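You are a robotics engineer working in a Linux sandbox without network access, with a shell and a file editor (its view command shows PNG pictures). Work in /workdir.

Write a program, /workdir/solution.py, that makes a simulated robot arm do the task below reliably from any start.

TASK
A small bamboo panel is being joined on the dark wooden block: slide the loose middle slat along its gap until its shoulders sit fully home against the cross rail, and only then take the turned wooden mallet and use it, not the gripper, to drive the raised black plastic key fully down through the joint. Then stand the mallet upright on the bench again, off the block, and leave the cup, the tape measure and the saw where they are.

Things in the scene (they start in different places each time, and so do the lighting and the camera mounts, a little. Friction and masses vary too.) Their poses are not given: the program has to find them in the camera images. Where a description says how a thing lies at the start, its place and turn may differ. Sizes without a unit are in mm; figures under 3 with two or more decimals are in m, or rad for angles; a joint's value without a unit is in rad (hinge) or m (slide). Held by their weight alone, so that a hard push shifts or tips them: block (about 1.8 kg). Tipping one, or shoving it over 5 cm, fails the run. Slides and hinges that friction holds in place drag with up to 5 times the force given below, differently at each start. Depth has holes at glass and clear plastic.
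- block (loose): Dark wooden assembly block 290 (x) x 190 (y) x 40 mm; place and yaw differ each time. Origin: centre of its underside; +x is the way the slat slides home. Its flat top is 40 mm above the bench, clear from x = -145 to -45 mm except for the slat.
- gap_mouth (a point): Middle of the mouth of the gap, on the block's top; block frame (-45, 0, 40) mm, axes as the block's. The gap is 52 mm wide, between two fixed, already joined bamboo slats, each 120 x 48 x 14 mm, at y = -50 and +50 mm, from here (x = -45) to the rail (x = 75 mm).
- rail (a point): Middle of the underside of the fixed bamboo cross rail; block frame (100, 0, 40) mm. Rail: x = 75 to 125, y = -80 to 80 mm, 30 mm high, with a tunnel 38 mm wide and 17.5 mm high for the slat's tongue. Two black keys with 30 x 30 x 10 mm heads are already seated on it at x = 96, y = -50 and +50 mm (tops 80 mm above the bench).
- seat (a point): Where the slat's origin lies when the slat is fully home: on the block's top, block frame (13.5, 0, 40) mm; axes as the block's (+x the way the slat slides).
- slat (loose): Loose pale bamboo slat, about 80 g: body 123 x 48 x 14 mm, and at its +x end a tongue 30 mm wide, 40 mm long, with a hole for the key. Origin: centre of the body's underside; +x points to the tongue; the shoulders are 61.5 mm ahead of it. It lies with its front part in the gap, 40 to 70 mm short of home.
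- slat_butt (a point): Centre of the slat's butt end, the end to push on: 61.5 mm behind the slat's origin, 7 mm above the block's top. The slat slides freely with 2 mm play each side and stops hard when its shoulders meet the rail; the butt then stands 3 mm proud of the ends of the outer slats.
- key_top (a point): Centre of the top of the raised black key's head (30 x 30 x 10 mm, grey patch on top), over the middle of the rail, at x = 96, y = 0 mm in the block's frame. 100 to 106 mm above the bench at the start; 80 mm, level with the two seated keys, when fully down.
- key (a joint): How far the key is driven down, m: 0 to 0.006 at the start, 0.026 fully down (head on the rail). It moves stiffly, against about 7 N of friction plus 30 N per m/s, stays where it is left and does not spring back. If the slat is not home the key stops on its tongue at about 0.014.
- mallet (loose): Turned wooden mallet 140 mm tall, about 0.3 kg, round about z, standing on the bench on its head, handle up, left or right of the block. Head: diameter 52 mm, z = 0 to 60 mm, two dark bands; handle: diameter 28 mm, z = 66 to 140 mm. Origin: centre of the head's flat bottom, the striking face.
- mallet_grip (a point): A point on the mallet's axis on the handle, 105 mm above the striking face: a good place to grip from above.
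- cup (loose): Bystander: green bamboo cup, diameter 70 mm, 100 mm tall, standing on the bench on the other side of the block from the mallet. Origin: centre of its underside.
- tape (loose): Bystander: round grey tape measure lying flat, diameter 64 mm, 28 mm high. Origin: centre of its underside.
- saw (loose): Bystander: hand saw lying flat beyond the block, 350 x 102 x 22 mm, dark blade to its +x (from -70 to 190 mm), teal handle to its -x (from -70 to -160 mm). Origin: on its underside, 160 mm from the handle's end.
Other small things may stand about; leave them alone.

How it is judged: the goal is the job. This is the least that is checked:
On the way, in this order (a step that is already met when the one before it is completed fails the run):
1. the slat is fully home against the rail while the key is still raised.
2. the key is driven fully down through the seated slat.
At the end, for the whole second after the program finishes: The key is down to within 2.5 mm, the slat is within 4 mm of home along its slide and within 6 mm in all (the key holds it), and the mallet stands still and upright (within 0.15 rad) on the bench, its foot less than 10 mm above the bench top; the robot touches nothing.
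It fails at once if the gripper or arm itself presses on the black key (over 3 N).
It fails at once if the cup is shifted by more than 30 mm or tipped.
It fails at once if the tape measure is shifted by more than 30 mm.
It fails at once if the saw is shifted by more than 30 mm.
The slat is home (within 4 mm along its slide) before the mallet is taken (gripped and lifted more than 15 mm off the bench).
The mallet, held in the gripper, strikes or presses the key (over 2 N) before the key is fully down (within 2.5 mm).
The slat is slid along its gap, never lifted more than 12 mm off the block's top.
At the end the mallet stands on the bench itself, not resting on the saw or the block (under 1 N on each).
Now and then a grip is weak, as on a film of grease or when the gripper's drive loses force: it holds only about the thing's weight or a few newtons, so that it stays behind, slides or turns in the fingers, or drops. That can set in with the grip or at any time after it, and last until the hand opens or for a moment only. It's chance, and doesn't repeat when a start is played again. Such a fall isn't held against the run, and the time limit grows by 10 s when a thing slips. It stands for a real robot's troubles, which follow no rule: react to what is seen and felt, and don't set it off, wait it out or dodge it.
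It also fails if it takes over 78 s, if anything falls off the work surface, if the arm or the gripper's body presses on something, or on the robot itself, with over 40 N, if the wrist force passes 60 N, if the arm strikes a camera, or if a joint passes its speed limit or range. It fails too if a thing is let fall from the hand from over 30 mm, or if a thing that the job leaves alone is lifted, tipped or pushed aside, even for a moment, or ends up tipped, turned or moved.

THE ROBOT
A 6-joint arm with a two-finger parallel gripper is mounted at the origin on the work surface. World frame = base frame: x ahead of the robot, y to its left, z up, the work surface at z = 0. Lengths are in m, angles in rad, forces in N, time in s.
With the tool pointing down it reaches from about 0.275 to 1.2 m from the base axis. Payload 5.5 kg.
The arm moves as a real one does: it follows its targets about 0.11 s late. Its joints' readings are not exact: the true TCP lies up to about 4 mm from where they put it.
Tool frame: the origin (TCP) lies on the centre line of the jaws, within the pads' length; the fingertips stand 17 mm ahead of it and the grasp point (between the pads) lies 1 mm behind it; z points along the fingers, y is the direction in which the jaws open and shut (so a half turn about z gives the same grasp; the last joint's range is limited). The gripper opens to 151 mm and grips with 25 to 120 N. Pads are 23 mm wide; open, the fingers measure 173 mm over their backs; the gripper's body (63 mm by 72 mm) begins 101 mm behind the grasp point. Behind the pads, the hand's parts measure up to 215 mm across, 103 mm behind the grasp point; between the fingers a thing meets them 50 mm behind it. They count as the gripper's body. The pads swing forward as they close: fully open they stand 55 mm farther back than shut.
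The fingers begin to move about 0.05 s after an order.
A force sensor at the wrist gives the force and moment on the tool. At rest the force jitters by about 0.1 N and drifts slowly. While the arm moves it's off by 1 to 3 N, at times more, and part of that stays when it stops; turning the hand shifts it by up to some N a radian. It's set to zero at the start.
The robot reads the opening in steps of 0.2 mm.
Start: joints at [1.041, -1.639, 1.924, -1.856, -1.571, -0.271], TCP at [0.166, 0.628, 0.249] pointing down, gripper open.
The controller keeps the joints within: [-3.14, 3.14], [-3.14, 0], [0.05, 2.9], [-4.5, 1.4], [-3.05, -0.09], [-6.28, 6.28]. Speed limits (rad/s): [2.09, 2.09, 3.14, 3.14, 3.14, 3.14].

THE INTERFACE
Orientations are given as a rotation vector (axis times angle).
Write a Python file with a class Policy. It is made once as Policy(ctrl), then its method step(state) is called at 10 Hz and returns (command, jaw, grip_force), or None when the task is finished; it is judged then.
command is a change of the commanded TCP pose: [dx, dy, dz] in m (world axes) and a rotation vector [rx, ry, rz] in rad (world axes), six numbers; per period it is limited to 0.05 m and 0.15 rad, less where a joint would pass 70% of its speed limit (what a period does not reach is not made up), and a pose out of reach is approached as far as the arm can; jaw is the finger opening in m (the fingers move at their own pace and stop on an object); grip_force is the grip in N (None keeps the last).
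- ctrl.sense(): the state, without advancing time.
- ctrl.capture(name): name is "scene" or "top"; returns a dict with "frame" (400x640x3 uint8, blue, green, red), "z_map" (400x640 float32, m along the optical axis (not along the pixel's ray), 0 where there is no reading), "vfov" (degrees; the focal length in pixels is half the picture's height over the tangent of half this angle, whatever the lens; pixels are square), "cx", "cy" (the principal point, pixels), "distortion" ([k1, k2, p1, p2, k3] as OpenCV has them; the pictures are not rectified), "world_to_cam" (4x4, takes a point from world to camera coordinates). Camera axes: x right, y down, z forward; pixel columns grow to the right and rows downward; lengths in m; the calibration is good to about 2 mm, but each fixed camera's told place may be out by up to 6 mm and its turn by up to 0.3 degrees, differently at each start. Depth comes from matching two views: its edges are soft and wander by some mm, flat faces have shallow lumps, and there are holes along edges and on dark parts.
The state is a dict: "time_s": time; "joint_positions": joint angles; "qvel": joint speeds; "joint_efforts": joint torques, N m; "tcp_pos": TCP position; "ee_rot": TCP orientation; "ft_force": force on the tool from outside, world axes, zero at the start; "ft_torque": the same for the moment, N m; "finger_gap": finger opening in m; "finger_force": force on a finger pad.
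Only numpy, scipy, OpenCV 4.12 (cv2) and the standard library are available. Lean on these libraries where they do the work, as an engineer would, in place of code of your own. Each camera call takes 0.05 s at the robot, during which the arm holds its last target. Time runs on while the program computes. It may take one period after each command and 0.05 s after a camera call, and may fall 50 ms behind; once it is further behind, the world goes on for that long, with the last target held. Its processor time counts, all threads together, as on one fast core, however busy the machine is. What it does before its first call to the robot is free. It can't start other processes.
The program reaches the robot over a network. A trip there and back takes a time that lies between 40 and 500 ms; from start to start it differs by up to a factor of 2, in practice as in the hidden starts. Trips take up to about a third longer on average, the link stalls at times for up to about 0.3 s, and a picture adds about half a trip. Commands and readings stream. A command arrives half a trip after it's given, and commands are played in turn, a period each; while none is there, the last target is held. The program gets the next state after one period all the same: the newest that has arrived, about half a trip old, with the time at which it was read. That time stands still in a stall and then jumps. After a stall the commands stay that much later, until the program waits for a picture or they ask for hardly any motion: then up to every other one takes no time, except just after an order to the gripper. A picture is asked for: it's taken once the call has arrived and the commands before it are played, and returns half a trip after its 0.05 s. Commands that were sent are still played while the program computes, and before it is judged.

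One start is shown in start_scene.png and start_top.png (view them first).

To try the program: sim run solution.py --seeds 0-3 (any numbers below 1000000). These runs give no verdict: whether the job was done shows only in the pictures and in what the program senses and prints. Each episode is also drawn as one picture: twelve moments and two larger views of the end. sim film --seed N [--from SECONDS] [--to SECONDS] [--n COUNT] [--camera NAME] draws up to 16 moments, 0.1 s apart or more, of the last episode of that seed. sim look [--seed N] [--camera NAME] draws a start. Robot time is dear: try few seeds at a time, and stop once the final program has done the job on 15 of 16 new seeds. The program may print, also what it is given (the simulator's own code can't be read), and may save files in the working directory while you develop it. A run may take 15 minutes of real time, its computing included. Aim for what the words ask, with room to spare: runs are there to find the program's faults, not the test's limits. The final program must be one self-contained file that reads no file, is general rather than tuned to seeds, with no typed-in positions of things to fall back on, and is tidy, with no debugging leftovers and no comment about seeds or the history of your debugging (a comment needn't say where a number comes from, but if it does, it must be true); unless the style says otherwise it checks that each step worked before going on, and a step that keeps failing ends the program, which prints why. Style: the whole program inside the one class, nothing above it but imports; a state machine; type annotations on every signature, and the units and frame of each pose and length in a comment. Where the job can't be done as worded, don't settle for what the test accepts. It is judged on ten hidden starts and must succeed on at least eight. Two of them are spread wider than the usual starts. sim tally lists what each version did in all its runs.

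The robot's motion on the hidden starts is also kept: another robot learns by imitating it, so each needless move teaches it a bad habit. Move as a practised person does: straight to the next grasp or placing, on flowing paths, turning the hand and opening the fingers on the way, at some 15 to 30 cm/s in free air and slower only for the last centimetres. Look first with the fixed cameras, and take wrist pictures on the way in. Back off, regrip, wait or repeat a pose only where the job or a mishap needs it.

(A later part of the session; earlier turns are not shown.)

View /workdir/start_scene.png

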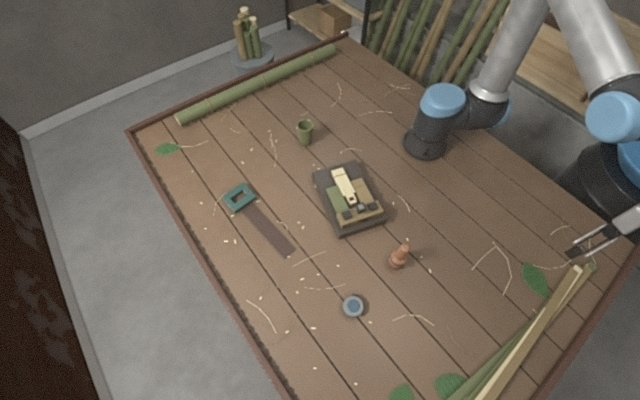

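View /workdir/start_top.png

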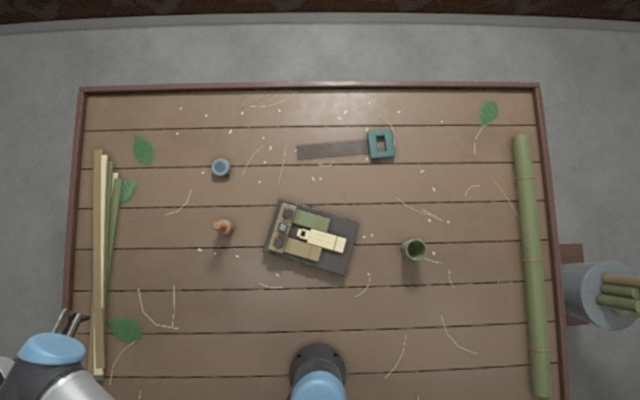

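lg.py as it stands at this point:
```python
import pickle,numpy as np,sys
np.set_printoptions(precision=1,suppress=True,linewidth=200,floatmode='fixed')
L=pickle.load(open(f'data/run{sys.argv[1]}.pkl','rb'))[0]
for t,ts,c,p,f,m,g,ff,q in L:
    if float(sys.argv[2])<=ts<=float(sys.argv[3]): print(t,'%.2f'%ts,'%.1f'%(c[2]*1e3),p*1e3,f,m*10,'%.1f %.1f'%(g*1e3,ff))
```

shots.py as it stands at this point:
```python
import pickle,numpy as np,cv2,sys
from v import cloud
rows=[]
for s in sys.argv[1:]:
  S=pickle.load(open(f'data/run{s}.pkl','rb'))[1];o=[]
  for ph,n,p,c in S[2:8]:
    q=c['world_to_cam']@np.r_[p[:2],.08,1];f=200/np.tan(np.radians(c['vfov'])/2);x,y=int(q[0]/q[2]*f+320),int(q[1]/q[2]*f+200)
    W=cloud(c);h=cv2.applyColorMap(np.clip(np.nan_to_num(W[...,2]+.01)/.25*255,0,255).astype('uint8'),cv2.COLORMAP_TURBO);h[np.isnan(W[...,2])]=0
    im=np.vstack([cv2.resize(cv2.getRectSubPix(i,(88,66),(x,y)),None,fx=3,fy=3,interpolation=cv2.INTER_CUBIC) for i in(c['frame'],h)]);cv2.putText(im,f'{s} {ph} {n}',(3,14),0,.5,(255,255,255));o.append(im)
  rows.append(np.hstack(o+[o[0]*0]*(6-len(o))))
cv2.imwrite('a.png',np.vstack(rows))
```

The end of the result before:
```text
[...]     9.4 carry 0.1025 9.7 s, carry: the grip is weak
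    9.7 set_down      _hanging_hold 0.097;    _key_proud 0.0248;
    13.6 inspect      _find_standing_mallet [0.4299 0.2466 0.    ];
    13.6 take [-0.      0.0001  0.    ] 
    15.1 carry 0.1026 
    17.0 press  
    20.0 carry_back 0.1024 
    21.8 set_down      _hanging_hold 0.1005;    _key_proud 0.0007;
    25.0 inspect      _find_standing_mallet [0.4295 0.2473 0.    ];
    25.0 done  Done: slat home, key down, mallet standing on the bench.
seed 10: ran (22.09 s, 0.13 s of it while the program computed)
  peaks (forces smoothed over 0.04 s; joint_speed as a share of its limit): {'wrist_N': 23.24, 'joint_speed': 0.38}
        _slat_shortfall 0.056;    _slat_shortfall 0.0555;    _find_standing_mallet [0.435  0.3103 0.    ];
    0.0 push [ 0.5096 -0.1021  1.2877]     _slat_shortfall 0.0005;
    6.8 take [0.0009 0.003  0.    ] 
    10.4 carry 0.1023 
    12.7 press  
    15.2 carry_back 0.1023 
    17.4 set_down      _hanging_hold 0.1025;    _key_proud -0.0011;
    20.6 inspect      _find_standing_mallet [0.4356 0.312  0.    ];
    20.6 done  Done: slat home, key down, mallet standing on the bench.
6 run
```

```bash
cd /workdir; python3 lg.py 8 4.2 9.4 | cut -c1-110; python3 lg.py 8 15 19; python3 lg.py 8 22.3 24; echo; python3 lg.py 7 9.6 12; sim film --seed 8 --from 5 --to 10.5 --n 12 --camera top; python3 shots.py 8 7
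```

View /workdir/a.png

```text
push 4.24 63.0 [ 464.5 -129.0   83.6] [ 2.9 -1.7 -0.7] [-0.1 -0.3  0.6] -0.0 0.0
push 4.34 63.0 [ 464.4 -128.8   74.2] [ 3.4 -0.8 -1.0] [-0.3 -0.2  0.6] -0.0 0.0
push 4.44 63.0 [ 464.0 -127.2   67.3] [ 3.5 -2.5 -0.6] [-1.5 -0.4  0.6] -0.0 0.0
push 4.54 63.0 [ 462.7 -122.1   63.9] [ 3.4 -1.1 -0.6] [-0.6 -0.3  0.6] 0.0 0.0
push 4.64 63.0 [ 461.1 -115.0   63.1] [ 3.5 -1.3  0.2] [0.1 0.0 0.6] -0.0 0.0
push 4.74 63.0 [ 459.3 -107.5   63.0] [ 3.9 -1.3 -0.7] [-1.3 -0.6  0.5] 0.0 0.2
push 4.84 63.0 [457.5 -99.8  63.0] [ 3.8 -0.6  0.7] [-0.4 -0.3  0.6] 0.0 0.1
push 4.94 63.0 [455.6 -92.2  63.0] [ 3.0 -0.5  0.5] [-0.5 -0.1  0.4] 0.0 0.1
push 5.04 63.0 [453.8 -84.8  63.0] [ 3.1 -0.9  0.5] [ 0.3 -0.1  0.6] 0.0 0.1
push 5.14 63.0 [452.6 -79.5  63.0] [ 3.1 -0.8  0.2] [0.8 0.1 0.8] 0.0 0.1
push 5.24 63.0 [452.0 -77.3  63.0] [ 3.4 -0.9  0.2] [-0.3 -0.0  0.5] 0.0 0.1
push 5.34 63.0 [451.8 -76.2  63.0] [ 3.3 -1.4  0.2] [-0.7 -0.4  0.6] 0.0 0.1
push 5.44 63.0 [451.6 -75.3  63.0] [ 3.2 -1.6  0.2] [-0.7 -0.1  0.7] 0.0 0.1
push 5.54 63.0 [451.3 -74.5  63.0] [ 3.1 -1.5  0.0] [-0.8 -0.3  0.7] 0.0 0.1
push 5.63 63.0 [451.2 -73.7  63.0] [ 3.3 -1.4  0.4] [-0.7 -0.3  0.7] 0.0 0.1
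push 5.74 63.0 [450.9 -72.7  63.0] [ 3.0 -1.4  0.2] [-0.8 -0.3  0.6] 0.0 0.1
push 5.84 63.0 [450.7 -71.9  63.0] [ 3.4 -1.3  0.1] [-0.7 -0.1  0.8] 0.0 0.1
push 5.94 63.0 [450.5 -71.0  63.0] [ 3.3 -1.4  0.4] [-0.6 -0.1  0.7] 0.0 0.1
push 6.04 63.0 [450.3 -70.1  63.0] [ 3.1 -1.6  0.2] [-0.7 -0.3  0.6] 0.0 0.1
push 6.14 63.0 [450.1 -69.2  63.0] [ 3.3 -1.7  0.2] [-0.7 -0.3  0.6] 0.0 0.1
push 6.24 63.0 [449.9 -68.4  63.0] [ 3.2 -1.6  0.3] [-0.7 -0.2  0.5] 0.0 0.1
push 6.34 63.0 [449.7 -67.8  63.1] [ 4.0 -6.5 -0.3] [-22.1  -1.6   0.8] -0.0 2.8
push 6.76 63.0 [449.2 -65.0  63.3] [ 4.4 -6.0 -0.5] [-19.2  -4.1   0.7] -0.0 2.5
push 6.86 63.0 [449.2 -65.6  63.1] [ 2.9 -1.1 -0.1] [1.0 0.3 0.6] -0.0 0.0
push 6.96 66.3 [450.0 -69.0  63.0] [ 3.0 -0.5  0.3] [0.9 0.1 0.7] 0.0 0.0
push 7.06 75.8 [451.2 -73.6  63.1] [ 3.5 -1.1 -0.6] [-0.5 -0.2  0.5] 0.0 0.0
push 7.16 90.0 [451.5 -75.7  64.1] [ 3.4 -1.2 -0.4] [-0.5 -0.1  0.6] 0.0 0.0
push 7.26 98.7 [451.5 -76.0  68.9] [ 3.0 -1.2 -1.8] [ 0.1 -0.1  0.6] 0.0 0.0
push 7.36 100.0 [451.6 -76.1  79.2] [ 3.1 -0.8 -1.5] [ 0.3 -0.1  0.6] 0.0 0.0
push 7.46 97.8 [452.5 -76.6  91.1] [ 2.7 -0.9  1.1] [0.5 0.0 0.7] -0.0 0.0
push 7.56 87.8 [454.7 -78.1  98.1] [ 3.1 -0.6  1.2] [0.3 0.1 0.5] 0.0 0.0
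push 7.66 76.6 [457.6 -80.1  99.2] [ 2.9 -0.3  0.4] [0.2 0.0 0.6] 0.0 0.0
push 7.76 68.9 [460.3 -81.9  94.9] [ 4.0 -0.1  1.6] [-0.1 -0.6  0.7] 0.0 0.0
push 7.86 63.4 [461.2 -82.5  85.4] [ 3.6 -0.7  0.4] [-0.0 -0.4  0.8] -0.0 0.0
push 7.96 63.0 [461.1 -82.3  75.4] [ 3.1 -0.9 -0.1] [ 0.3 -0.0  0.5] 0.0 0.0
push 8.06 63.0 [460.7 -81.2  68.0] [ 3.8 -1.1 -0.4] [-0.3 -0.3  0.7] 0.0 0.0
push 8.16 63.0 [459.3 -77.3  63.9] [ 3.7 -2.1 -0.8] [-0.4 -0.1  0.7] -0.0 0.0
push 8.26 63.0 [457.7 -72.0  63.0] [ 3.8 -1.1 -0.6] [0.7 0.0 0.7] 0.0 0.0
push 8.36 63.0 [456.8 -68.9  63.0] [ 3.8 -0.6 -0.2] [0.9 0.2 0.7] 0.0 0.0
push 8.46 63.0 [456.4 -67.7  63.0] [ 4.0 -0.9 -0.1] [ 0.2 -0.1  0.8] -0.0 0.0
push 8.56 63.0 [456.2 -66.8  63.0] [ 3.4 -1.1  0.1] [ 0.3 -0.1  0.7] 0.0 0.0
push 8.66 63.0 [455.9 -65.9  63.0] [ 3.6 -1.0  0.1] [ 0.2 -0.2  0.7] -0.0 0.0
push 8.76 63.0 [455.6 -65.1  63.0] [ 3.8 -0.7  0.0] [ 0.2 -0.1  0.6] -0.0 0.0
push 8.86 63.0 [455.3 -64.2  63.0] [ 4.0 -1.8  0.2] [-3.7 -0.9  0.5] -0.0 0.6
take 8.96 64.7 [455.3 -63.8  63.2] [ 5.5 -6.7 -0.3] [-21.2  -5.4   0.3] -0.0 2.7
take 9.22 69.5 [454.9 -62.4  63.3] [ 5.3 -6.1 -0.5] [-18.7  -5.9   0.3] 0.0 2.5
take 9.32 79.4 [454.9 -63.0  63.7] [ 4.0 -0.7  0.1] [1.0 0.1 0.5] 0.0 0.0
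press 15.02 205.7 [410.3  87.4 213.8] [ 3.5 -1.3 -2.5] [ 0.1 -0.1  0.6] 23.9 111.1
press 15.12 202.7 [410.3  87.4 210.9] [ 2.1 -0.4  7.8] [1.8 7.9 0.8] 23.9 112.7
press 15.22 199.7 [410.8  87.3 208.6] [ 0.8 -0.2  9.6] [ 1.1 13.6  0.6] 23.9 112.7
press 15.32 196.7 [410.9  87.2 205.7] [ 1.0 -0.3  9.6] [ 1.2 13.8  0.6] 23.9 112.7
press 15.42 193.8 [410.9  87.2 202.7] [ 1.3 -0.4  9.6] [ 1.0 13.9  0.7] 23.9 112.7
press 15.52 193.5 [410.9  87.2 199.7] [ 0.8 -0.2 10.4] [ 1.2 14.2  0.5] 23.9 112.7
press 15.62 193.2 [410.9  87.2 196.7] [ 1.0 -0.4  9.9] [ 1.2 14.4  0.8] 23.9 112.7
press 15.72 192.8 [410.8  87.3 194.7] [ 1.8 -0.5  8.8] [ 1.6 10.9  0.8] 23.9 112.7
press 15.82 192.5 [410.8  87.3 194.0] [ 1.3 -0.6  9.0] [ 1.4 12.3  0.6] 23.9 112.7
press 15.92 192.2 [410.8  87.3 193.7] [ 1.2 -0.6  9.3] [ 1.4 12.8  0.7] 23.9 112.7
press 16.02 191.8 [410.8  87.3 193.3] [ 1.4 -0.5  8.9] [ 1.5 13.0  0.3] 23.9 112.7
press 16.12 191.5 [410.8  87.3 193.0] [ 0.9 -0.6  8.8] [ 1.5 12.8  0.6] 23.9 112.7
press 16.22 191.2 [410.8  87.3 192.6] [ 1.2 -0.7  8.9] [ 1.4 13.0  0.5] 23.9 112.7
press 16.32 190.8 [410.8  87.3 192.3] [ 1.2 -0.7  9.0] [ 1.4 13.0  0.5] 23.9 112.7
press 16.42 190.5 [410.8  87.3 192.0] [ 1.1 -0.6  8.8] [ 1.3 13.0  0.6] 23.9 112.7
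press 16.52 190.2 [410.8  87.3 191.6] [ 0.9 -0.6  9.0] [ 1.3 12.9  0.6] 23.9 112.7
press 16.62 189.8 [410.8  87.3 191.3] [ 1.1 -0.4  9.0] [ 1.3 13.1  0.6] 23.9 112.7
press 16.72 189.5 [410.8  87.3 191.0] [ 1.1 -0.5  9.0] [ 1.3 13.0  0.7] 23.9 112.7
press 16.82 189.2 [410.8  87.3 190.6] [ 1.0 -0.6  9.2] [ 1.3 13.1  0.4] 23.9 112.7
press 16.92 188.8 [410.8  87.3 190.3] [ 0.9 -0.5  9.1] [ 1.2 13.1  0.7] 23.9 112.7
press 17.02 188.5 [410.8  87.3 190.0] [ 1.1 -0.7  9.2] [ 1.3 13.1  0.7] 23.9 112.7
press 17.12 188.2 [410.8  87.3 189.6] [ 1.0 -0.2  9.1] [ 1.2 13.2  0.7] 23.9 112.7
press 17.22 187.8 [410.8  87.3 189.3] [ 1.2 -0.4  9.2] [ 1.3 13.1  0.7] 23.9 112.7
press 17.32 187.5 [410.8  87.3 189.0] [ 1.2 -0.4  8.8] [ 1.4 13.2  0.7] 23.9 112.7
press 17.42 187.2 [410.8  87.3 188.6] [ 1.3 -0.6  9.2] [ 1.2 13.4  0.7] 23.9 112.7
press 17.51 186.8 [410.8  87.3 188.3] [ 1.0 -0.7  9.1] [ 1.4 13.4  0.5] 23.9 112.7
press 17.60 186.5 [410.8  87.3 188.0] [ 0.8 -0.6  8.9] [ 1.3 13.1  0.7] 23.9 112.7
press 17.60 186.5 [410.8  87.3 188.0] [ 0.8 -0.6  8.9] [ 1.3 13.1  0.7] 23.9 112.7
press 17.82 186.2 [410.8  87.3 187.4] [ 1.0 -0.3  8.7] [ 1.5 12.8  0.6] 23.9 112.7
press 17.92 185.8 [410.8  87.3 187.3] [ 1.0 -0.9  8.8] [ 1.3 13.2  0.6] 23.9 112.7
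press 18.02 185.5 [410.8  87.3 187.1] [ 1.2 -0.5  8.9] [ 1.5 12.6  0.5] 23.9 112.7
press 18.12 185.2 [410.8  87.3 186.9] [ 0.9 -0.7  9.0] [ 1.3 13.2  0.6] 23.9 112.7
press 18.22 184.8 [410.8  87.3 186.6] [ 1.1 -0.6  9.0] [ 1.4 13.3  0.7] 23.9 112.7
press 18.32 184.5 [410.8  87.3 186.3] [ 0.8 -0.7  8.9] [ 1.4 13.2  0.6] 23.9 112.7
press 18.42 184.2 [410.8  87.3 185.9] [ 1.2 -0.7  9.0] [ 1.4 13.2  0.6] 23.9 112.7
press 18.52 183.8 [410.9  87.2 185.7] [-0.2 -0.7 13.0] [ 1.2 18.5  0.7] 23.9 113.1
carry_back 18.62 187.2 [411.1  87.2 185.6] [-1.5 -0.6 17.5] [ 1.1 26.1  0.6] 23.9 113.6
carry_back 18.72 196.9 [411.2  87.1 185.6] [-3.3 -0.6 22.0] [ 1.1 34.2  0.4] 23.9 114.2
carry_back 18.82 213.3 [411.3  87.1 185.5] [-4.9 -0.3 26.8] [ 1.2 42.0  0.5] 23.9 114.8
carry_back 18.92 230.9 [410.9  87.3 185.9] [ 4.5 -0.8 -3.2] [ 0.2 -2.0  0.6] 23.9 111.1
set_down 22.37 109.9 [ 436.1 -343.9  117.6] [ 3.9 -1.0 -3.4] [ 0.3 -0.1  0.8] 23.9 111.1
set_down 22.47 109.3 [ 436.1 -343.9  113.0] [ 3.8 -1.0 -3.4] [ 0.2 -0.2  0.7] 23.9 111.1
set_down 22.57 108.6 [ 436.1 -343.8  110.5] [ 3.8 -0.7 -3.1] [ 0.2 -0.2  0.7] 23.9 111.1
set_down 22.67 107.9 [ 436.1 -343.9  109.5] [ 3.9 -0.8 -2.7] [ 0.2 -0.2  0.6] 23.9 111.1
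set_down 22.76 107.2 [ 436.2 -344.0  108.9] [ 3.9 -1.3 -2.8] [ 0.1 -0.1  0.7] 23.9 111.1
set_down 22.87 106.5 [ 436.2 -344.0  108.2] [ 3.7 -1.2 -3.0] [ 0.1 -0.1  0.6] 23.9 111.1
set_down 22.97 105.8 [ 436.2 -344.0  107.5] [ 3.6 -1.0 -2.7] [ 0.1 -0.1  0.8] 23.9 111.1
set_down 23.06 105.1 [ 436.2 -344.0  106.8] [ 3.4 -0.9 -2.9] [ 0.1 -0.2  0.8] 23.9 111.1
set_down 23.17 104.4 [ 436.2 -344.0  106.1] [ 3.6 -1.0 -2.7] [ 0.2 -0.2  0.6] 23.9 111.1
set_down 23.27 105.7 [ 436.3 -344.2  105.7] [1.4 1.0 8.7] [ 8.2 10.3  0.8] 23.9 112.5
set_down 23.37 105.7 [ 436.5 -344.7  105.7] [-1.0  3.4 19.8] [19.0 21.4  0.4] 23.9 114.0
set_down 23.47 105.7 [ 436.6 -344.7  105.7] [2.0 1.0 7.4] [8.6 7.0 0.8] 23.9 112.5
set_down 23.57 108.9 [ 436.3 -344.2  105.6] [ 3.6 -1.1  0.1] [ 0.3 -0.0  0.7] 34.2 0.0
set_down 23.67 117.1 [ 436.3 -344.2  105.7] [ 3.6 -1.0  0.3] [ 0.2 -0.1  0.7] 50.2 0.0
set_down 23.77 131.2 [ 436.2 -344.1  106.7] [ 4.0 -1.2 -0.4] [0.2 0.0 0.7] 59.9 0.0
set_down 23.87 151.1 [ 436.2 -344.0  111.1] [ 3.6 -1.8 -1.2] [ 0.3 -0.1  0.9] 59.9 0.0
set_down 23.97 175.7 [ 436.2 -344.0  120.6] [ 3.3 -1.1 -0.8] [ 0.3 -0.2  0.5] 59.9 0.0

carry 9.70 105.5 [ 509.0 -402.6  102.6] [-1.6  1.5  9.3] [ 6.7 11.0 -0.2] 23.9 109.6
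carry 9.80 115.6 [ 509.0 -402.6  102.6] [-1.8  1.2  8.9] [ 6.5 11.0 -0.3] 23.9 109.6
carry 9.89 132.5 [ 508.8 -402.2  102.4] [ 0.1  0.6 -3.7] [1.5 0.2 0.0] 23.9 112.1
set_down 9.99 132.5 [ 508.5 -401.8  104.6] [ 0.3  0.5 -4.7] [0.5 0.3 0.0] 26.3 34.8
set_down 10.09 130.0 [ 508.4 -401.6  112.7] [-0.0  0.0 -6.2] [0.3 0.1 0.1] 23.9 111.2
set_down 10.43 122.5 [ 508.7 -402.0  132.2] [-0.0  0.2 -3.9] [ 0.3 -0.0  0.0] 23.9 111.2
set_down 10.53 115.9 [ 508.7 -401.9  132.0] [-0.0 -0.1 -3.2] [ 0.4 -0.2 -0.1] 23.9 111.2
set_down 10.63 110.8 [ 508.8 -402.1  129.7] [-0.7 -0.1 -1.8] [ 0.2 -0.2 -0.1] 23.9 111.2
set_down 10.73 107.6 [ 508.7 -402.1  123.7] [-0.4  0.2 -3.6] [0.2 0.1 0.0] 23.9 111.2
set_down 10.82 106.7 [ 508.6 -401.9  117.6] [-0.1  0.3 -3.5] [ 0.2 -0.0  0.0] 23.9 111.2
set_down 10.93 105.8 [ 508.6 -401.8  112.1] [ 0.4  0.4 -4.5] [ 0.3 -0.2 -0.0] 23.9 111.2
set_down 11.03 104.9 [ 508.5 -401.8  108.1] [ 0.5  0.2 -4.3] [ 0.4 -0.1 -0.0] 23.9 111.2
set_down 11.13 106.9 [ 508.8 -402.1  106.9] [-1.9  2.3  7.7] [ 9.3  7.8 -0.3] 23.9 113.0
set_down 11.22 106.9 [ 509.1 -402.6  106.8] [-3.9  5.0 20.1] [20.7 17.3 -0.4] 23.9 114.4
set_down 11.32 106.9 [ 509.4 -403.0  106.8] [-3.6  5.2 21.9] [21.6 17.2 -0.4] 23.9 114.9
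set_down 11.37 106.9 [ 509.4 -402.9  106.9] [-1.1  2.9 10.6] [11.6  5.8 -0.3] 23.9 113.2
set_down 11.37 106.9 [ 509.4 -402.9  106.9] [-1.1  2.9 10.6] [11.6  5.8 -0.3] 23.9 113.2
set_down 11.62 110.1 [ 508.8 -402.2  106.9] [ 0.3 -0.1  0.2] [ 0.2 -0.2 -0.1] 58.1 0.0
set_down 11.72 118.3 [ 508.8 -402.2  106.9] [ 0.1 -0.3 -0.2] [ 0.2 -0.2 -0.1] 59.9 0.0
set_down 11.82 132.5 [ 508.8 -402.2  106.9] [ 0.3 -0.1 -0.1] [ 0.1 -0.1 -0.1] 59.9 0.0
set_down 11.93 152.3 [ 508.8 -402.2  106.9] [ 0.4 -0.0 -0.0] [ 0.2 -0.2 -0.2] 59.9 0.0
picture: /workdir/pics/part_0_8.png
```

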